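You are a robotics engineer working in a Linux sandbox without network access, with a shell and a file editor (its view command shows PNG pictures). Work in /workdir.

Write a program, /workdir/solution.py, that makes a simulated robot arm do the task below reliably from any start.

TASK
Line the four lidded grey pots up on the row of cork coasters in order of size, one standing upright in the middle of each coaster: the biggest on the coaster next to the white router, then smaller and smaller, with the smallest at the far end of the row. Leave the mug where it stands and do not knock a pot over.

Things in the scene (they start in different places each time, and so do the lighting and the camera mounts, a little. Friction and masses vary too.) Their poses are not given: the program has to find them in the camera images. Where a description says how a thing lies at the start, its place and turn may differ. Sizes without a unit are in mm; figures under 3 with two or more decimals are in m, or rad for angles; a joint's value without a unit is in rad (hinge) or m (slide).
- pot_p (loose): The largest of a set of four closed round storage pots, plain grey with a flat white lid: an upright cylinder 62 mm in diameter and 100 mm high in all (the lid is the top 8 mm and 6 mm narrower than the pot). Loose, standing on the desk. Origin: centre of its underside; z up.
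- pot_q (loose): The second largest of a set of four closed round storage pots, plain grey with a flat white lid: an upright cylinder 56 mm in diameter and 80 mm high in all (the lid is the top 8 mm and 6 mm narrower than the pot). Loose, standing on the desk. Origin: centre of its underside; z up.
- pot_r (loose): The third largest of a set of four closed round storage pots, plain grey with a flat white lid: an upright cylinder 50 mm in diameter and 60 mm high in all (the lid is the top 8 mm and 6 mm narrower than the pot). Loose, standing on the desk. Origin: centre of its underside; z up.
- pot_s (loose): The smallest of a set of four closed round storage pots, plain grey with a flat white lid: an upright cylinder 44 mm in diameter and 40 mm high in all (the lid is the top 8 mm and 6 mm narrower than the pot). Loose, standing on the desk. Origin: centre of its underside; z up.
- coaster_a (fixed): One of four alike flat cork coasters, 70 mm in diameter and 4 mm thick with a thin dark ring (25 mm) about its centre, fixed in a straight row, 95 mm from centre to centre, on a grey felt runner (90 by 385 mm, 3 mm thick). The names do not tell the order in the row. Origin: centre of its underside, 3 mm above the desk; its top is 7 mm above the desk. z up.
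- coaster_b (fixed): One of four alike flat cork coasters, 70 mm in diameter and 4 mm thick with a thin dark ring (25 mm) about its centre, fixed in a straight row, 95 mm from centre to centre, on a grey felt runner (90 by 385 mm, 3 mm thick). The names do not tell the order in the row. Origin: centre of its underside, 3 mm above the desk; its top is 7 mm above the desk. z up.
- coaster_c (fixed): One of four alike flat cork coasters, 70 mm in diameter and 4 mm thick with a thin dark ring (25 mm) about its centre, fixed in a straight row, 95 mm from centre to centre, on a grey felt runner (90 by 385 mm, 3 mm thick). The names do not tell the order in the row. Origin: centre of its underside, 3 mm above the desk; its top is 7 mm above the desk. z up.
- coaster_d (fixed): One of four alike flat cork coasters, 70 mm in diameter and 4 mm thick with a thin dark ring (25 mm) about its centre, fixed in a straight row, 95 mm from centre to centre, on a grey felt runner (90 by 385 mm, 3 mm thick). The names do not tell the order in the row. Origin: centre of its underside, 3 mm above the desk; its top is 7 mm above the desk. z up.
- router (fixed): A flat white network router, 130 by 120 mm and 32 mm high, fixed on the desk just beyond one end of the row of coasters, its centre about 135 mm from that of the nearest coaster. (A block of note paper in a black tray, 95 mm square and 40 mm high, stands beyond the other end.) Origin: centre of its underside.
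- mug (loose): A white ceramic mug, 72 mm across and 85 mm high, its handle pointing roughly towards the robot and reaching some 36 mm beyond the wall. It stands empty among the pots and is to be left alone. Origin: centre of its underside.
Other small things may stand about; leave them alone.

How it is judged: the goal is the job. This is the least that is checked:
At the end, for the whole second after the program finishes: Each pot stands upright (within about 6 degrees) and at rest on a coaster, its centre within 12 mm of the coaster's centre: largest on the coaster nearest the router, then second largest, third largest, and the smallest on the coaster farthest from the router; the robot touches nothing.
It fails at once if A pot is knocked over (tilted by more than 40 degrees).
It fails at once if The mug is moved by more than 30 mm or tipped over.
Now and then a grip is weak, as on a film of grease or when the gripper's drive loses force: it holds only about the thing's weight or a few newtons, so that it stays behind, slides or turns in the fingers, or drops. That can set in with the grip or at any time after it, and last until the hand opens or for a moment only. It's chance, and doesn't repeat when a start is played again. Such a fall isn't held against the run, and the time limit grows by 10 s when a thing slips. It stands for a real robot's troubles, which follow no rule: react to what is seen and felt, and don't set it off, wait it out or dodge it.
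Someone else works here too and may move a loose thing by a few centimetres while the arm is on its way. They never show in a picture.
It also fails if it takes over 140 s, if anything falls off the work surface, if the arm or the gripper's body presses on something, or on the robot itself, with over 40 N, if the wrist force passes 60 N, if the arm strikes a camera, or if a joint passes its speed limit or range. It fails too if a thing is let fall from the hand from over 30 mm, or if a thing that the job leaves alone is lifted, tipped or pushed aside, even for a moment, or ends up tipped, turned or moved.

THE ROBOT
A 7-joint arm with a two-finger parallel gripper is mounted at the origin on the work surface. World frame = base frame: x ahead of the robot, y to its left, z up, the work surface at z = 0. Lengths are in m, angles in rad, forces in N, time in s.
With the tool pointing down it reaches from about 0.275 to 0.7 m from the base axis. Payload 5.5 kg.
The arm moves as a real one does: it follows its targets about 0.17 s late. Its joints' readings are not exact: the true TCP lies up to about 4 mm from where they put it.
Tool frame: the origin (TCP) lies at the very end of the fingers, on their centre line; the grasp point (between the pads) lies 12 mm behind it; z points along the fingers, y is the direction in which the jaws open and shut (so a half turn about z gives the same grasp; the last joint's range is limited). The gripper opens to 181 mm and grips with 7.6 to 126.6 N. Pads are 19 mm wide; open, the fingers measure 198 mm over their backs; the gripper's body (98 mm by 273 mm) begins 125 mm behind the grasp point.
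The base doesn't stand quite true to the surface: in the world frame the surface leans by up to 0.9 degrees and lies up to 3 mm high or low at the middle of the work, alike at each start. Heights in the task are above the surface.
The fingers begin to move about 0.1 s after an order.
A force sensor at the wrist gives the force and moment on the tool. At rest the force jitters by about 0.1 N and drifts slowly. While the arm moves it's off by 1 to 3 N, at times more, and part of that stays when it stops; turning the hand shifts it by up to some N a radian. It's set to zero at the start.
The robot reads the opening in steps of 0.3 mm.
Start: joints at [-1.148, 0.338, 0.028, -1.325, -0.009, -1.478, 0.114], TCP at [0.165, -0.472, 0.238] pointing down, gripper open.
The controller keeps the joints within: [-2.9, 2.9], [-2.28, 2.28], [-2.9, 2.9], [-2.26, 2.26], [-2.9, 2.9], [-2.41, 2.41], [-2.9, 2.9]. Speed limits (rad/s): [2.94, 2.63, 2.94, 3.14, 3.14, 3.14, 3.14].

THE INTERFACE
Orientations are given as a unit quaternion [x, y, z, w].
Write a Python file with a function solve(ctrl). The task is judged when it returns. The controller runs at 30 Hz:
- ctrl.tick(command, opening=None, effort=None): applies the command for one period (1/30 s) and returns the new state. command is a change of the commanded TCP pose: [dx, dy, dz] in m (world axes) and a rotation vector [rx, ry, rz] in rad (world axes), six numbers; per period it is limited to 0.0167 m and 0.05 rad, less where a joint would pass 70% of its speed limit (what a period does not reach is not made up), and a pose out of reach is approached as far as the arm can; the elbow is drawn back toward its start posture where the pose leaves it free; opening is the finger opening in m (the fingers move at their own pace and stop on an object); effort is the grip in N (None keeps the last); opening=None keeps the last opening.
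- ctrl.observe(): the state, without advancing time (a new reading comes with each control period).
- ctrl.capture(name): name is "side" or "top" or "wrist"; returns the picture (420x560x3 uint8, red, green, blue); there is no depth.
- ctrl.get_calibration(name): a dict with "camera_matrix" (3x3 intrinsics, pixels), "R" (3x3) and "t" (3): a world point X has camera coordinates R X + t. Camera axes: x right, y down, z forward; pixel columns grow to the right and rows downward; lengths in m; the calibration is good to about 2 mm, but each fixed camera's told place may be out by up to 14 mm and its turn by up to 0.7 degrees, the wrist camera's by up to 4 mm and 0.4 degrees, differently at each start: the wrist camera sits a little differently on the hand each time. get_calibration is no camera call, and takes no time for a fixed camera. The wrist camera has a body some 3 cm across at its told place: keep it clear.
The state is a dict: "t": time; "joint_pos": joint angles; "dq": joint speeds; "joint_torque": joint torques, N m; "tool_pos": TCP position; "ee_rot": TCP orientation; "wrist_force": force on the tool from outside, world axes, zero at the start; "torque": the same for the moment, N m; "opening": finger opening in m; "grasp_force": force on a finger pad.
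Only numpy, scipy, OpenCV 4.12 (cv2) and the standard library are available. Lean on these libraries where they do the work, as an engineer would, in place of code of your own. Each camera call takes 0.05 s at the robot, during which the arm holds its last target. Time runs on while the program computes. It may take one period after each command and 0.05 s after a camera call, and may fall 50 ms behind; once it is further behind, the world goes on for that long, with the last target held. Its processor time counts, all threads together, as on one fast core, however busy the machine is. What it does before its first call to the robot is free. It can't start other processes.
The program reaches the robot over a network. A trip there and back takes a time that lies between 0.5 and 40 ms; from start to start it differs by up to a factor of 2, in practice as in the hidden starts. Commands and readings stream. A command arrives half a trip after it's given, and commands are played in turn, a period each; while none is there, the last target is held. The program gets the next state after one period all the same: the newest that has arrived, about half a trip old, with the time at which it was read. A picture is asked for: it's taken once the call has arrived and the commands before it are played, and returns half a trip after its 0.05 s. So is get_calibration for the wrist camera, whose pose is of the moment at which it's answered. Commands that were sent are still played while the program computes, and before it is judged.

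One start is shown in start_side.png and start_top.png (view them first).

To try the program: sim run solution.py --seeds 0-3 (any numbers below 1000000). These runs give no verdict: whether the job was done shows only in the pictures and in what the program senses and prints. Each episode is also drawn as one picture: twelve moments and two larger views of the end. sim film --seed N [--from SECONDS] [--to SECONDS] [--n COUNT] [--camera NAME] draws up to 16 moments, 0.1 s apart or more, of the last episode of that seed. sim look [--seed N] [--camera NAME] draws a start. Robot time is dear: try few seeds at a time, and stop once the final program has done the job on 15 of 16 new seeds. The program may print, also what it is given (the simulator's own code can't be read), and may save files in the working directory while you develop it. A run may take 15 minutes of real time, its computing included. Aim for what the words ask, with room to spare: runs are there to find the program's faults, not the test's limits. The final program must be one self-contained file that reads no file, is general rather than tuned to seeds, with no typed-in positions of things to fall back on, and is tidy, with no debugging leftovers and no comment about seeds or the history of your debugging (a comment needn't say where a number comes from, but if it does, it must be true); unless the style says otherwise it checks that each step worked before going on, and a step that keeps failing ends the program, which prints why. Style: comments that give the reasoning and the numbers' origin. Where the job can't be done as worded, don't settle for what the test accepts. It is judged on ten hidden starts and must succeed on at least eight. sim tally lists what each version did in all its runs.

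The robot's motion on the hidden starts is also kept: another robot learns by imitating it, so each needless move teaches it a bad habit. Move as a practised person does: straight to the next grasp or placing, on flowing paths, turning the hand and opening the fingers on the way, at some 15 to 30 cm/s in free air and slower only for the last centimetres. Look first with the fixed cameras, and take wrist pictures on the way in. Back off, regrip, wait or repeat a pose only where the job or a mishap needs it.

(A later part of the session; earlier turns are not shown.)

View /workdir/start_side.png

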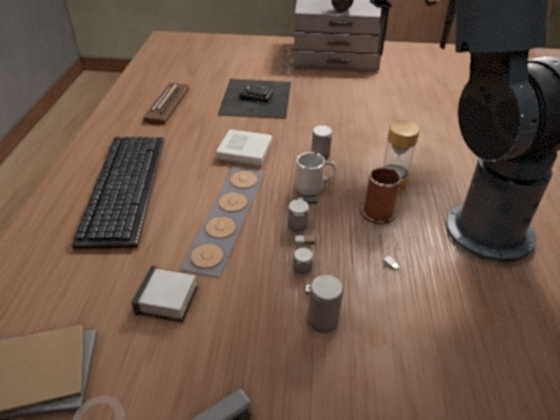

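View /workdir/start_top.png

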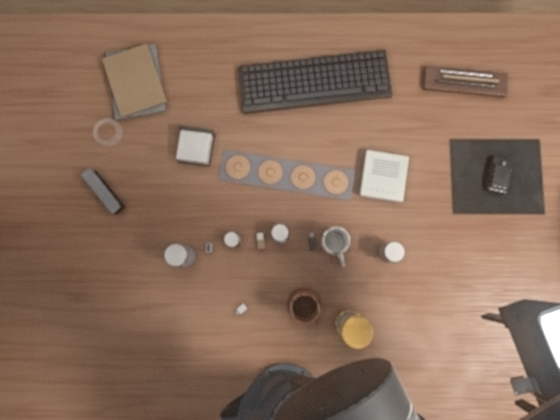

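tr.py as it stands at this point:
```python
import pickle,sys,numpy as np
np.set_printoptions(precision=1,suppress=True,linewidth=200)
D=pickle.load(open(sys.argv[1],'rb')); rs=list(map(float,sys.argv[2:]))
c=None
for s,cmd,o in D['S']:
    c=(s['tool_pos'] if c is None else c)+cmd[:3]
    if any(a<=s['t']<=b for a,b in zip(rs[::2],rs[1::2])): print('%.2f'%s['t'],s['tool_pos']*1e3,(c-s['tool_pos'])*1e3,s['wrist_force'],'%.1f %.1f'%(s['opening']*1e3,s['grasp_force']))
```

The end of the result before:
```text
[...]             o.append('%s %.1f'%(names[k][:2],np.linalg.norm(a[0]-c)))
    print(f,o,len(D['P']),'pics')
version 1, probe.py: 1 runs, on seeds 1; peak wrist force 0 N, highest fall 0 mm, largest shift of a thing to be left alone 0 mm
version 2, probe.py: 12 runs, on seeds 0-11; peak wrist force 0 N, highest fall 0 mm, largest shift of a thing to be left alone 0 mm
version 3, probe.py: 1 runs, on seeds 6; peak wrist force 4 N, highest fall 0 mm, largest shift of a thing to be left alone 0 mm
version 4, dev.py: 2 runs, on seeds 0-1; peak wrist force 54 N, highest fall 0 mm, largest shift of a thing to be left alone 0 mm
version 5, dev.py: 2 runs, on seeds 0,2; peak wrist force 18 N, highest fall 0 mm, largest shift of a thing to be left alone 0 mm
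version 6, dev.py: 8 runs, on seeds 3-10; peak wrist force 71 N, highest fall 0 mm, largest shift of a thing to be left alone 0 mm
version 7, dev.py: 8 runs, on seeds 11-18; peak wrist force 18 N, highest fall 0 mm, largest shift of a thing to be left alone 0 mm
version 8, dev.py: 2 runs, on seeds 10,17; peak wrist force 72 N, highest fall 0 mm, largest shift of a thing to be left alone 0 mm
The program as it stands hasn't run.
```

```bash
cd /workdir && sed -n 675,722p solution.py; awk 'length>120' solution.py | wc -l; ls data | grep r_e
```

```text
    def follow(self, until=lambda: False, bump=BUMP):
        """Go on until a condition holds or the way has ended."""
        at_start, idle = self.state["wrist_force"], 0
        while not (until() or self.arrived() or idle > 40):
            self.step()
            idle += not self.path
            if np.linalg.norm(self.state["wrist_force"] - at_start) > bump and not until():
                self.halt()
                raise Mishap("the hand bumped into something")

    def wait(self, until, seconds):
        for _ in range(round(seconds / PERIOD)):
            if until():
                return
            self.step()


# --------------------------------------------------------------------------------------- job

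def at_height(pose, z):
    return np.array([pose[0], pose[1], z, pose[3]])


def legs_along(way):
    return [(way[0], VERTICAL)] + [(pose, CRUISE) for pose in way[1:]]


@dataclass
class Hold:
    """How a pot sits in the fingers."""
    pot: Thing
    origin: np.ndarray  # where it stood
    hang: float         # the TCP above its underside, when gripped
    offset: float       # along the tool's x axis; across, the jaws have centred it
    width: float        # of the fingers' opening
    slide: float = 0.0  # down since it was gripped

    @property
    def by_lid(self):
        return self.width < 2 * self.pot.radius - LID_INSET


class Job:
    def __init__(self, ctrl):
        self.ctrl = ctrl
        self.arm = Arm(ctrl)
        self.scene = Scene(self.fixed_view("top"))

2
r_e_13154.pkl
r_e_27406.pkl
```

```bash
cd /workdir && python3 - <<'E'
import pickle,glob
for f in glob.glob('data/r_e_*'):
    D=pickle.load(open(f,'rb')); print(f)
    for e in D['ev']:
        if 'level' not in e: print(e[:150])
E
cat plot.py; ls data | grep r_d
```

```text
data/r_e_13154.pkl
0.42 approach third pot
1.88    refresh True [ 460.5 -247.3] row [ 579.8   51.  1616.4] False mug [444.2 193.5] 01100
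2.50    refresh True [ 459.5 -247.9] row [ 579.8   51.  1616.4] False mug [444.2 193.5] 01100
2.50 grip third pot
3.02    refresh True [ 459.5 -247.9] row [ 579.8   51.  1616.4] False mug [444.2 193.5] 01100
3.28 carry
3.28    goal [  574.    108.3    42.6 -1221.7] slide 0.0 off 10.4
4.93    refresh False [544.3  12.9] row [ 580.2   54.4 1618.4] True mug [444.6 196.8] 01100
4.93    goal [  574.4   111.6    42.6 -1221.7] slide 0.0 off 10.4
5.42    refresh False [571.7 103.7] row [ 580.4   54.8 1619.3] True mug [444.8 197.2] 01100
5.42    goal [  574.6   112.     42.6 -1221.7] slide 0.0 off 10.4
5.42 land
6.33 let_go third pot
6.58    refresh True [575.8 111.8] row [ 580.7   54.5 1617.1] True mug [445. 197.] 01100
6.58 grip third pot
6.66    refresh True [575.7 112. ] row [ 580.6   54.3 1616.1] True mug [445.  196.8] 01100
6.92 carry
6.92    goal [  578.7   101.2    38.9 -1221.7] slide 0.0 off -0.6
8.22 rescue
8.62    refresh False [579.5  99.1] row [ 580.7   54.3 1615.8] True mug [445.  196.7] 01100
8.62    goal [  578.7   101.2    38.9 -1221.7] slide 0.0 off -0.6
8.62 land
9.07    refresh False [578.9  96.4] row [ 580.7   54.3 1615.7] True mug [445.1 196.7] 01100
9.07    goal [  578.8   101.2    38.9 -1221.7] slide 0.0 off -0.6
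9.07 land
9.17 let_go third pot
9.42    refresh True [578.3  96.9] row [ 580.7   54.2 1615.9] True mug [445.1 196.6] 01100
9.42 approach smallest pot
10.94    refresh True [385.2 268.2] row [ 580.7   54.2 1615.9] True mug [441.5 200.4] 01111
10.94 INJECT late
12.06    refresh True [386.2 267.4] row [ 579.2   56.3 1617.2] True mug [442.4 199.7] 01111
12.18    refresh True [386.3 267. ] row [ 579.    56.2 1617.7] True mug [442.3 199.7] 01111
13.33    refresh True [386.2 267. ] row [ 578.7   56.1 1617.9] True mug [442.1 199.7] 01111
13.33 grip smallest pot
13.82    refresh True [386.2 267.1] row [ 578.7   56.1 1617.9] True mug [442.2 199.5] 01111
14.08 carry
14.08    goal [  572.    198.4    17.9 -1309. ] slide 0.0 off -0.1
16.03    refresh False [560.6 201. ] row [ 580.5   55.3 1615.9] True mug [442.2 199.5] 01111
16.03    goal [  574.1   197.6    17.9 -1309. ] slide 0.0 off -0.1
16.03 land
16.43 let_go smallest pot
16.68    refresh True [574.6 200.4] row [ 580.6   54.5 1615.9] True mug [442.2 199.5] 01111
16.68 approach second pot
19.26    refresh True [ 363.7 -354. ] row [ 580.6   54.5 1615.9] True mug [442.2 199.5] 01111
19.81    refresh True [ 363.2 -355.1] row [ 580.6   54.5 1615.9] True mug [442.2 199.5] 01111
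19.81 grip second pot
20.29    refresh True [ 363.3 -355.3] row [ 580.6   54.5 1615.9] True mug [442.2 199.5] 01111
20.56 carry
20.56    goal [  582.5     7.8    58.4 -1309. ] slide 0.0 off 0.8
22.78    refresh False [578.   -1.6] row [ 580.6   54.5 1615.9] True mug [442.2 199.5] 01111
22.78    goal [  582.5     7.8    58.4 -1309. ] slide 0.0 off 0.8
22.78 land
23.42 let_go second pot
23.67    refresh True [586.5   6.5] row [ 580.7   54.  1616. ] True mug [442.2 199.5] 01111
23.67 approach largest pot
24.62    refresh True [423.4 -27.4] row [ 580.7   54.  1616. ] True mug [442.2 199.5] 11111
25.18    refresh True [422.8 -27.5] row [ 580.1   54.  1616.9] True mug [442.2 199.5] 11111
25.18 grip largest pot
25.66    refresh True [422.9 -27.7] row [ 580.2   53.9 1618.5] True mug [442.2 199.5] 11111
25.93 carry
25.93    goal [  587.    -88.7    80.6 -1309. ] slide 0.0 off -0.2
27.24    refresh False [577.9 -84. ] row [ 580.4   53.2 1619. ] True mug [442.2 199.5] 11111
27.24    goal [  587.3   -89.4    80.6 -1309. ] slide 0.0 off -0.2
27.24 land
27.91 let_go largest pot
28.16    refresh True [590.5 -89.1] row [ 580.3   53.1 1618.7] True mug [442.2 199.5] 11111
28.16 rise
28.85 strays [] [3.3 0.1] [4.  0.8] [ 0.3 -3.6] [1.1 5. ]
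data/r_e_27406.pkl
0.33 approach largest pot
1.18    refresh True [ 373.4 -419.5] row [ 555.7 -115.  1545. ] False mug [360.5 327. ] 10000
1.77    refresh True [ 374.  -420.6] row [ 555.5 -113.5 1551.1] True mug [360.4 328.5] 10000
1.77 grip largest pot
2.29    refresh True [ 372.9 -420.6] row [ 555.5 -113.5 1551.1] True mug [360.4 328.5] 10000
2.56 carry
2.56    goal [  549.6  -247.3    82.9 -1221.7] slide 0.0 off 9.3
4.14    refresh False [ 543.2 -255.2] row [ 555.5 -113.5 1551.1] True mug [360.4 328.5] 10000
4.14    goal [  549.6  -247.3    82.9 -1221.7] slide 0.0 off 9.3
4.14 land
4.94 let_go largest pot
5.19    refresh True [ 548.5 -248.1] row [ 555.7 -113.  1554.4] True mug [360.6 329. ] 10000
5.19 grip largest pot
5.28    refresh True [ 548.4 -248.1] row [ 555.5 -113.  1555.6] True mug [360.3 329. ] 10000
5.55 carry
5.55    goal [  553.8  -256.8    81.4 -1221.7] slide 0.0 off -1.4
6.10    refresh False [ 546.  -250.4] row [ 555.6 -113.  1556.4] True mug [360.5 329. ] 10000
6.10    goal [  554.   -256.8    81.4 -1221.7] slide 0.0 off -1.4
6.10 land
7.30 let_go largest pot
7.55    refresh True [ 553.3 -256.9] row [ 555.4 -113.2 1556.5] True mug [360.3 328.9] 10000
7.55 approach second pot
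9.12    refresh True [426.1 -43.2] row [ 555.4 -113.2 1556.5] True mug [360.3 328.9] 11000
9.12 INJECT late
9.68    refresh True [426.1 -42.7] row [ 557.1 -110.7 1556. ] True mug [362.  331.3] 11000
import pickle,sys,numpy as np,cv2
from scipy.spatial.transform import Rotation
out=[]
for f in sys.argv[1:]:
    D=pickle.load(open(f,'rb')); S=[s for s,_,_ in D['S']]
    t=np.array([s['t'] for s in S]); P=np.array([s['tool_pos'] for s in S]); v=np.linalg.norm(np.gradient(P,t,axis=0),axis=1)
    yaw=np.unwrap([np.arctan2(*Rotation.from_quat(s['ee_rot']).apply([1,0,0])[1::-1]) for s in S])
    im=np.full((480,1900,3),255,np.uint8); k=1400/max(t[-1],26)
    def line(y,c): cv2.polylines(im,[np.column_stack([t*k,470-y]).astype(np.int32)],False,c,1,cv2.LINE_AA)
    for g in range(0,460,75): cv2.line(im,(0,470-g),(1400,470-g),(225,225,225))
    for g in range(0,int(t[-1])+1,2): cv2.putText(im,str(g),(int(g*k),12),0,.4,(0,0,0))
    line(v*1500,(0,0,255)); line(P[:,2]*1500,(255,0,0)); line(np.array([s['opening'] for s in S])*1500,(0,160,0)); line(np.array([np.linalg.norm(s['wrist_force']) for s in S])*7.5,(0,0,0)); line(420+yaw*50+60,(200,0,200))
    for p in D['P']: cv2.circle(im,(int(p[2]['t']*k),475),3,(0,120,255),-1)
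    cv2.polylines(im,[np.column_stack([1650-P[:,1]*500,480-P[:,0]*500-50]).astype(np.int32)],False,(0,0,0),1,cv2.LINE_AA)
    cv2.polylines(im,[np.column_stack([1650-P[:,1]*500,475-P[:,2]*500]).astype(np.int32)],False,(255,0,0),1,cv2.LINE_AA)
    out.append(im)
cv2.imwrite('m2.png',np.vstack(out))
r_d_10505.pkl
r_d_13154.pkl
r_d_16949.pkl
r_d_5007.pkl
r_d_6363.pkl
r_d_795.pkl
r_d_8481.pkl
r_d_9339.pkl
```

```bash
cd /workdir && python3 tr.py data/r_e_27406.pkl 8.8 10; python3 tr.py data/r_e_13154.pkl 6.8 9.3 10.9 12.4; cat > t12.py <<'E'
import pickle,glob,re,sys,numpy as np
np.set_printoptions(precision=1,suppress=True,linewidth=200)
for f in sorted(glob.glob(sys.argv[1])):
    D=pickle.load(open(f,'rb')); S=D['S']
    P=np.array([s['tool_pos'] for s,_,_ in S]); t=np.array([s['t'] for s,_,_ in S]); C=P[0]+np.cumsum([c[:3] for _,c,_ in S],0)
    H=dict(largest=.1,second=.08,third=.06,smallest=.04)
    for e in D['ev']:
        w=e.split()
        if w[1]=='grip':
            i=np.searchsorted(t,float(w[0])-0.06)-1
            j=i+np.argmax([o==0 for _,_,o in S[i:]]); top=C[j,2]+.026
            k=j
            while C[k-1,2]<top+0.012: k-=1
            print(f[-10:],w[2][:2],'old: z %.0f cmd %.0f lat %.0f'%((P[i,2]-top)*1e3,(C[i,2]-top)*1e3,np.linalg.norm(P[i,:2]-C[j,:2])*1e3),' new: dk',k-i,'z %.0f lat %.0f cmdlat %.0f v %.0f'%((P[k,2]-top)*1e3,np.linalg.norm(P[k,:2]-C[j,:2])*1e3,np.linalg.norm(C[k,:2]-C[j,:2])*1e3,np.linalg.norm(P[k+1,:2]-P[k,:2])/(t[k+1]-t[k])*1e3), 'lat at lid %.1f'%(np.linalg.norm(P[k+np.argmax(P[k:,2]<top+.002),:2]-C[j,:2])*1e3))
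E
python3 t12.py 'data/r_d_*'
```

```text
8.80 [ 481.1 -129.6  131.6] [-25.1  35.7  -5.2] [-0.8 -1.4 -2.1] 80.0 0.0
8.83 [ 476.7 -122.1  131.4] [-25.1  35.7  -5.2] [-1.   1.  -1.6] 80.0 0.0
8.87 [ 472.2 -114.6  131.2] [-25.1  35.6  -5.2] [-1.4  0.1 -1.2] 80.0 0.0
8.90 [ 467.8 -107.1  130.9] [-25.   35.3  -5.3] [-2.6  0.6 -1.1] 80.0 0.0
8.93 [463.4 -99.7 130.7] [-24.6  34.7  -5.8] [-1.8  0.1 -0.6] 80.0 0.0
8.97 [459.  -92.3 130.5] [-23.8  33.3  -6.8] [-1.3  0.5 -1.3] 80.0 0.0
9.00 [454.7 -84.9 130.2] [-22.7  31.2  -8.3] [-1.3  1.5  0.3] 80.0 0.0
9.03 [450.7 -77.9 129.7] [-21.   28.2 -10.4] [-0.3  1.5  0.4] 80.0 0.0
9.07 [446.9 -71.2 129.1] [-19.   24.4 -12.8] [-1.3 -0.1  0.4] 80.0 0.0
9.15 [439.  -57.2 126.2] [-12.2  12.4 -13.2] [-0.3  2.9  0.8] 80.0 0.0
9.18 [436.6 -53.3 124.9] [-10.1   9.7 -15.1] [-0.4  0.9  0. ] 80.0 0.0
9.22 [435.  -50.4 123.3] [ -7.9   7.6 -16.2] [-0.7  0.9  0.4] 80.0 0.0
9.25 [434.  -48.1 121.2] [ -5.4   6.2 -16.4] [-0.3  0.2  1.2] 80.0 0.0
9.28 [433.1 -46.5 118.9] [ -2.2   5.6 -15.8] [-0.7  0.7 -0.8] 80.0 0.0
9.32 [432.5 -45.3 116.6] [  1.3   5.7 -15.2] [-1.  -0.4 -1.8] 80.0 0.0
9.35 [432.4 -44.3 114.5] [  4.7   6.2 -14.6] [-1.  -0.7 -0.9] 80.0 0.0
9.38 [432.9 -43.5 112.3] [  7.4   6.8 -14.6] [-1.8 -1.3  0.1] 80.0 0.0
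9.42 [433.9 -42.5 109.9] [  9.3   7.1 -15.1] [ 0.  -1.1  2. ] 80.0 0.0
9.45 [434.6 -41.4 106.8] [ 10.8   7.  -15.6] [-0.  -0.6 -0. ] 80.0 0.0
9.48 [435.1 -40.3 103.3] [ 11.9   6.6 -16.1] [-0.8 -2.4 -0.6] 80.0 0.0
9.52 [435.7 -39.3  99.4] [ 12.    5.9 -16.5] [-2.1 -0.3  0.4] 80.0 0.0
9.55 [437.  -38.4  95.6] [ 11.    5.1 -17. ] [-1.6  0.6 -0.1] 80.0 0.0
9.58 [438.9 -37.4  91.7] [  9.1   4.1 -17.4] [-0.6 -0.3 -0.2] 80.0 0.0
9.62 [441.  -36.5  87.8] [  7.1   3.2 -17.5] [-1.5  0.2 -0.2] 80.0 0.0
9.71 [447.3 -34.2  78.7] [-2.1 -0.8  2.9] [ 0.5 -0.1 -1.1] 80.0 0.0
6.83 [575.9 111.4  38.7] [ 0.2  0.4 -0.1] [-0.4  0.2 -0.1] 66.6 0.0
6.86 [575.9 111.4  38.8] [ 0.1  0.4 -0.2] [-0.5  0.3  0.3] 60.5 0.0
6.89 [575.9 111.4  38.8] [-0. -0. -0.] [-0.3 -0.1  0.2] 53.8 0.0
6.92 [575.9 111.4  38.8] [-0. -0. -0.] [ 0.2  0.1 -0.5] 49.9 8.0
6.96 [575.9 111.4  38.8] [ 0.  0. -0.] [ 0.1  0.1 -0.8] 49.9 8.0
6.99 [575.8 111.3  38.8] [0.1 0.1 0.1] [-0.1  0.  -1.3] 49.9 8.0
7.03 [575.8 111.3  38.9] [0.1 0.2 0.5] [-0.1 -0.1 -1.4] 49.9 8.0
7.06 [575.9 111.2  38.9] [0.  0.2 1.2] [ 0.4  0.3 -1.2] 49.9 8.0
7.09 [575.7 111.1  39.1] [0.2 0.3 2.4] [-0.3 -0.1 -1.4] 49.9 8.0
7.12 [575.5 111.   39.3] [0.4 0.4 4. ] [-0.2  0.  -1.4] 49.9 8.0
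7.16 [575.4 110.9  39.6] [0.6 0.2 6.1] [ 0.   0.1 -1.5] 49.9 8.0
7.19 [575.1 110.9  39.9] [ 1.  -0.3  8.4] [-0.4 -0.3 -1. ] 49.9 8.0
7.22 [574.8 110.7  40.5] [ 1.6 -1.1 10.4] [-0.3  0.2 -0.8] 49.6 20.0
7.26 [574.4 110.5  41.1] [ 2.4 -2.2 11.8] [-0.6 -0.2 -1.3] 49.6 20.0
7.29 [574.1 110.4  42.1] [ 3.1 -3.6 12.1] [-0.2  0.6 -2.2] 49.6 20.0
7.33 [574.  110.3  43.6] [ 3.6 -5.  11.1] [ 0.1  1.4 -2.2] 49.6 20.0
7.36 [574.2 110.4  45.4] [ 3.7 -6.5  8.9] [-0.1  0.4 -1.6] 49.6 20.0
7.39 [574.8 110.2  47.4] [ 3.5 -7.5  5.9] [ 0.6  1.1 -0.5] 49.6 20.0
7.42 [575.7 109.8  49.3] [ 2.9 -7.9  2.7] [-0.1  1.6 -0.7] 49.6 20.0
7.46 [576.6 108.9  50.8] [ 2.1 -7.4 -0.2] [ 0.1  0.9 -0.6] 49.6 20.0
7.49 [577.4 107.7  51.8] [ 1.3 -6.5 -2.4] [ 0.8  1.2 -0.2] 49.6 20.0
7.53 [577.8 106.3  52.1] [ 0.9 -5.1 -3.8] [ 0.4  0.6 -0.7] 49.6 20.0
7.56 [577.9 105.   52.2] [ 0.7 -3.7 -4.6] [-0.1  0.5 -2.6] 49.6 20.0
7.59 [578.1 103.7  52.2] [ 0.6 -2.5 -5.4] [ 0.  -0.3 -1.6] 49.6 20.0
7.62 [578.2 102.8  52.3] [ 0.5 -1.5 -6.2] [ 0.2  0.2 -0.7] 49.6 20.0
7.66 [578.6 102.1  52.3] [ 0.1 -0.9 -7. ] [-0.  -0.6 -0.7] 49.6 20.0
7.69 [579.6 101.9  52.3] [-0.9 -0.7 -7.7] [-0.3 -0.1 -1.2] 49.6 20.0
7.72 [580.7 101.9  52.2] [-2.  -0.7 -8.3] [-0.3 -0.8 -1.4] 49.6 20.0
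7.76 [581.5 102.   51.8] [-2.8 -0.8 -8.7] [-0.   0.  -0.5] 49.6 20.0
7.79 [582.2 102.   51.2] [-3.5 -0.8 -8.9] [ 0.3  0.3 -1. ] 49.6 20.0
7.83 [582.7 102.   50.5] [-4.  -0.8 -8.8] [ 0.5  0.5 -1.2] 49.6 20.0
7.86 [582.8 101.9  49.4] [-4.1 -0.7 -8.5] [ 1.3  0.4 -1.6] 49.6 20.0
7.89 [582.5 101.6  48. ] [-3.8 -0.4 -7.8] [ 0.9  0.4 -1.1] 49.6 20.0
7.92 [581.8 101.3  46.5] [-3.1 -0.1 -7.1] [ 0.3  1.1 -1. ] 49.6 20.0
7.96 [581.1 100.9  45. ] [-2.5  0.3 -6.3] [-0.4  0.6 -1.3] 49.6 20.0
7.99 [580.5 100.6  43.7] [-1.9  0.7 -5.6] [-0.4 -0.7 -1.4] 49.6 20.0
8.03 [580.1 100.3  42.4] [-1.4  1.  -5. ] [ 0.4 -0.5 -1.3] 49.6 20.0
8.06 [579.8 100.   41.4] [-1.1  1.2 -4.5] [ 0.2 -0.2 -0.6] 49.6 20.0
8.09 [579.7  99.7  40.4] [-1.   1.5 -4. ] [ 0.4  0.1 -1.5] 49.6 20.0
8.12 [579.6  99.5  39.6] [-0.9  1.7 -3.5] [ 0.3 -0.1 -0.9] 49.6 20.0
8.16 [579.5  99.3  38.9] [-0.8  1.9 -3.1] [-0.7  1.5 17. ] 49.6 20.0
8.19 [579.6  99.3  38.7] [-0.9  2.  -3. ] [-3.7  5.2 42.2] 49.6 20.1
8.22 [579.6  99.3  38.7] [-0. -0.  0.] [-6.6  4.4 42.3] 49.6 20.1
8.26 [579.6  99.2  38.7] [0. 0. 0.] [-5.   5.4 39.9] 49.6 20.1
8.29 [579.6  99.2  38.7] [0. 0. 0.] [-3.5  6.6 39.4] 49.6 20.1
8.32 [579.6  99.2  38.7] [0. 0. 0.] [-2.3  7.  38.7] 49.6 20.1
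8.36 [579.6  99.2  38.7] [0.1 0.1 0. ] [-1.1  7.7 37.8] 49.6 20.1
8.39 [579.6  99.2  38.7] [0.1 0.1 0. ] [-0.1  8.3 37.2] 49.6 20.1
8.43 [579.5  99.2  38.7] [ 0.1  0.1 -0. ] [ 1.2  8.6 36.9] 49.6 20.1
8.46 [579.5  99.2  38.7] [ 0.1  0.1 -0. ] [ 2.2  9.5 36.4] 49.6 20.1
8.49 [579.5  99.1  38.7] [ 0.1  0.1 -0. ] [ 3.5 10.5 35.8] 49.6 20.1
8.53 [579.5  99.1  38.7] [ 0.1  0.1 -0. ] [ 4.5 11.  35.6] 49.6 20.1
8.56 [579.5  99.1  38.8] [ 0.1  0.1 -0. ] [ 5.4 11.3 35. ] 49.6 20.1
8.65 [579.2  98.6  38.6] [0.4 0.7 0.1] [1.1 3.4 9. ] 49.9 8.0
8.68 [579.2  98.3  38.6] [0.  0.3 0.2] [ 0.2  4.6 12.7] 49.9 8.0
8.72 [579.2  98.   38.6] [-0.   0.2  0.2] [ 0.2  6.6 14.9] 49.9 8.0
8.75 [579.2  97.7  38.6] [0.  0.5 0.2] [-0.3  4.9 12.9] 49.9 8.0
8.78 [579.1  97.6  38.6] [0.  0.6 0.1] [ 0.7  4.5 11.4] 49.9 8.0
8.82 [579.1  97.5  38.6] [0.1 0.8 0.1] [ 0.8  4.5 10.9] 49.9 8.0
8.85 [579.   97.3  38.6] [0.1 0.9 0.1] [0.8 3.8 9.6] 49.9 8.0
8.88 [579.   97.1  38.6] [0.2 1.1 0.1] [0.6 3.4 8.6] 49.9 8.0
8.92 [579.   96.9  38.6] [0.2 1.3 0.1] [-0.1  2.8  7.3] 49.9 8.0
8.95 [579.   96.8  38.6] [0.2 1.5 0.1] [-0.1  2.5  5.9] 49.9 8.0
8.98 [578.9  96.6  38.6] [0.2 1.7 0.1] [0.2 1.7 4.5] 49.9 8.0
9.02 [578.9  96.4  38.7] [0.2 1.8 0.1] [0.3 1.5 3.4] 49.9 8.0
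9.10 [578.9  96.2  38.6] [0.3 2.1 0.1] [0.7 1.5 5.6] 49.9 8.0
9.13 [578.9  96.2  38.6] [0.3 2.2 0.1] [ 1.8  1.4 11.1] 49.9 8.0
9.17 [578.8  96.2  38.6] [ 0.  -0.   0.1] [ 2.5  0.5 13.5] 49.9 8.0
9.20 [578.8  96.2  38.6] [0.  0.  0.1] [ 3.2  2.2 11.8] 49.9 8.0
9.23 [578.8  96.1  38.6] [0.1 0.1 0.1] [ 2.6  3.3 12. ] 49.9 8.0
9.27 [578.7  96.1  38.6] [0.1 0.1 0.1] [ 3.5  3.1 11.5] 49.9 8.0
9.30 [578.5  95.9  38.5] [0.3 0.3 0.2] [ 0.7  0.3 -0.6] 52.2 0.0
10.97 [404.7 255.5 108.4] [-13.8   7.1 -12.4] [-1.1  2.3  0.8] 67.8 0.0
11.01 [401.1 258.6 107.2] [-11.5   5.2 -15.3] [-0.9  2.1  1.3] 67.8 0.0
11.04 [398.5 261.1 105.6] [ -9.6   3.3 -17.5] [-0.4  2.   1.8] 68.2 0.0
11.07 [396.7 263.1 103.7] [ -8.    1.5 -18.6] [0.3 1.3 1.6] 68.2 0.0
11.11 [395.3 264.5 101.6] [ -6.7   0.2 -18.2] [0.2 1.1 0.4] 68.2 0.0
11.14 [394.1 265.2  99.1] [ -5.5  -0.5 -15.7] [-0.2  0.6  0.3] 67.8 0.0
11.18 [392.9 265.3  96.3] [ -4.2  -0.6 -11.4] [-0.5  0.6  0.3] 67.8 0.0
11.21 [391.8 265.   93.6] [-2.9 -0.1 -5.9] [-0.3  0.8 -0.8] 67.8 0.0
11.24 [390.7 264.4  91.4] [-1.5  0.7 -0.2] [-0.5 -0.5 -1.4] 67.8 0.0
11.28 [389.8 263.9  90. ] [-0.   1.7  4.7] [-1.5 -0.9 -1.4] 67.8 0.0
11.31 [389.4 263.6  89.3] [1.2 2.5 8.5] [ 0.2 -0.3 -1. ] 67.8 0.0
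11.34 [389.  263.3  89.1] [ 2.8  3.7 11. ] [ 1.1  0.3 -1.2] 68.2 0.0
11.38 [388.  262.6  89.7] [ 5.2  5.5 11.9] [-0.9 -1.7 -1.5] 68.2 0.0
11.41 [387.5 262.2  91.1] [ 7.3  7.  11.3] [-1.1 -2.2 -1.3] 68.2 0.0
11.44 [388.2 262.8  93.3] [8.5 7.8 9.6] [-2.1 -1.1 -0.2] 68.2 0.0
11.47 [389.7 264.   95.7] [8.8 7.9 7.2] [-0.4 -0.6  1. ] 68.2 0.0
11.51 [391.6 265.5  98. ] [8.8 7.8 4.6] [-0.6  0.9  2.3] 68.2 0.0
11.54 [393.5 267.   99.9] [8.6 7.6 2.1] [-0.1  0.5  1. ] 68.2 0.0
11.57 [395.4 268.3 101.2] [ 8.2  7.3 -0.5] [-1.4 -0.9  1.8] 68.2 0.0
11.61 [397.2 269.6 101.8] [ 7.7  6.9 -3.2] [-1.3 -1.2  0.8] 68.2 0.0
11.64 [398.9 270.8 101.9] [ 6.9  6.4 -6.1] [-1.4 -2.3  0.8] 68.2 0.0
11.68 [400.5 271.9 101.3] [ 5.9  5.8 -9.3] [-0.9 -1.7  1.2] 68.2 0.0
11.71 [401.7 272.6 100.1] [  5.2   5.4 -12.6] [ 0.8 -0.2  1.3] 68.2 0.0
11.74 [402.1 272.7  98.2] [  5.    5.4 -15.8] [ 0.8 -0.3  1.5] 68.2 0.0
11.78 [402.3 272.8  95.7] [  4.8   5.4 -18.7] [ 0.5 -0.2  1.3] 68.2 0.0
11.81 [403.1 273.4  92.6] [  4.    4.8 -21.2] [ 0.6 -1.3  0.4] 68.2 0.0
11.84 [404.8 274.7  89.4] [  2.3   3.5 -23.7] [ 1.7 -0.2  0.3] 68.2 0.0
11.88 [407.  276.6  86.2] [  0.1   1.6 -26.1] [2.  0.5 2.2] 68.2 0.0
11.91 [408.8 278.1  82.3] [ -1.6   0.1 -27.8] [2.8 1.  1.2] 68.2 0.0
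11.94 [409.7 279.   77.7] [ -2.5  -0.8 -28.6] [2.2 1.6 1.2] 68.2 0.0
11.97 [409.8 279.2  72.6] [ -2.7  -1.  -28.7] [ 1.3 -0.4  1.5] 68.2 0.0
12.01 [409.7 279.2  67.3] [ -2.5  -1.  -28.3] [ 1.  -0.8  1.4] 68.2 0.0
12.09 [408.8 278.5  54.2] [-0.6  0.  -5.1] [ 2.9 -1.8 -0.7] 68.2 0.0
12.12 [408.  277.8  50.2] [1.2 1.1 8.9] [ 3.3 -0.5 -2.4] 68.2 0.0
12.21 [406.5 276.4  48. ] [ 2.8  2.5 11.2] [ 2.3 -0.1 -0.3] 68.2 0.0
12.24 [405.4 275.6  48.8] [ 3.8  3.3 10.7] [-0.   0.2 -0.9] 68.2 0.0
12.28 [405.  275.3  50.2] [4.3 3.6 9.9] [ 0.4  0.3 -1.3] 68.2 0.0
12.31 [405.3 275.7  52. ] [3.9 3.2 9.3] [ 1.2  0.2 -0.7] 68.2 0.0
12.34 [406.1 276.4  54. ] [3.1 2.5 9.3] [ 1.3 -0.5  0.1] 68.2 0.0
12.38 [406.9 277.1  56. ] [ 2.4  1.8 10.1] [ 1.4 -0.1 -0.4] 68.2 0.0
_10505.pkl se old: z 38 cmd 9 lat 5  new: dk 0 z 38 lat 5 cmdlat 1 v 81 lat at lid 2.0
_10505.pkl sm old: z 39 cmd 7 lat 11  new: dk -1 z 44 lat 13 cmdlat 1 v 56 lat at lid 5.3
_10505.pkl th old: z 38 cmd 9 lat 10  new: dk 0 z 38 lat 10 cmdlat 1 v 29 lat at lid 4.2
_10505.pkl th old: z -26 cmd -26 lat 1  new: dk -77 z 39 lat 9 cmdlat 3 v 29 lat at lid 3.9
_10505.pkl la old: z 24 cmd 12 lat 14  new: dk 0 z 24 lat 14 cmdlat 1 v 105 lat at lid 2.1
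_13154.pkl th old: z 35 cmd 10 lat 9  new: dk 0 z 35 lat 9 cmdlat 1 v 87 lat at lid 3.7
_13154.pkl sm old: z 43 cmd 14 lat 5  new: dk 1 z 38 lat 5 cmdlat 0 v 20 lat at lid 2.3
_13154.pkl se old: z 33 cmd 2 lat 4  new: dk -1 z 36 lat 5 cmdlat 2 v 101 lat at lid 2.1
_13154.pkl la old: z 37 cmd 9 lat 12  new: dk 0 z 37 lat 12 cmdlat 1 v 52 lat at lid 6.1
_16949.pkl sm old: z 39 cmd 10 lat 5  new: dk 0 z 39 lat 5 cmdlat 1 v 74 lat at lid 2.6
_16949.pkl la old: z 37 cmd 7 lat 8  new: dk 0 z 37 lat 8 cmdlat 2 v 38 lat at lid 2.3
_16949.pkl se old: z 39 cmd 17 lat 11  new: dk 2 z 33 lat 9 cmdlat 0 v 29 lat at lid 3.9
_16949.pkl th old: z 41 cmd 23 lat 6  new: dk 3 z 31 lat 2 cmdlat 1 v 21 lat at lid 1.1
d_5007.pkl la old: z 39 cmd 18 lat 5  new: dk 2 z 31 lat 3 cmdlat 1 v 43 lat at lid 1.3
d_5007.pkl th old: z 40 cmd 18 lat 8  new: dk 2 z 34 lat 7 cmdlat 0 v 20 lat at lid 1.7
d_5007.pkl sm old: z 39 cmd 20 lat 10  new: dk 3 z 30 lat 7 cmdlat 0 v 25 lat at lid 2.1
d_5007.pkl se old: z 39 cmd 25 lat 12  new: dk 6 z 27 lat 5 cmdlat 1 v 16 lat at lid 1.4
d_6363.pkl se old: z 37 cmd 14 lat 7  new: dk 1 z 33 lat 6 cmdlat 2 v 41 lat at lid 3.0
d_6363.pkl la old: z 37 cmd 7 lat 7  new: dk -1 z 40 lat 8 cmdlat 1 v 109 lat at lid 1.8
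d_6363.pkl sm old: z 41 cmd 10 lat 7  new: dk 0 z 41 lat 7 cmdlat 0 v 19 lat at lid 5.6
d_6363.pkl th old: z 39 cmd 23 lat 8  new: dk 3 z 32 lat 5 cmdlat 0 v 15 lat at lid 1.2
_d_795.pkl sm old: z 40 cmd 10 lat 5  new: dk 0 z 40 lat 5 cmdlat 1 v 69 lat at lid 3.7
_d_795.pkl se old: z 39 cmd 24 lat 9  new: dk 4 z 27 lat 4 cmdlat 1 v 39 lat at lid 0.2
_d_795.pkl th old: z 38 cmd 22 lat 10  new: dk 4 z 29 lat 7 cmdlat 1 v 25 lat at lid 1.7
_d_795.pkl la old: z 37 cmd 24 lat 9  new: dk 5 z 26 lat 5 cmdlat 1 v 25 lat at lid 1.5
d_8481.pkl sm old: z 34 cmd 6 lat 6  new: dk -1 z 39 lat 9 cmdlat 2 v 103 lat at lid 3.2
d_8481.pkl th old: z 38 cmd 24 lat 12  new: dk 6 z 26 lat 3 cmdlat 1 v 25 lat at lid 1.3
d_8481.pkl se old: z 39 cmd 22 lat 8  new: dk 4 z 29 lat 4 cmdlat 1 v 17 lat at lid 1.3
d_8481.pkl la old: z 31 cmd 16 lat 11  new: dk 1 z 28 lat 11 cmdlat 1 v 45 lat at lid 1.1
d_9339.pkl se old: z 35 cmd 7 lat 4  new: dk 0 z 35 lat 4 cmdlat 2 v 73 lat at lid 3.9
d_9339.pkl la old: z 38 cmd 24 lat 8  new: dk 4 z 29 lat 5 cmdlat 1 v 14 lat at lid 1.5
d_9339.pkl sm old: z 42 cmd 20 lat 8  new: dk 3 z 31 lat 5 cmdlat 0 v 24 lat at lid 1.5
d_9339.pkl th old: z 38 cmd 23 lat 13  new: dk 9 z 22 lat 4 cmdlat 0 v 9 lat at lid 0.8
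```

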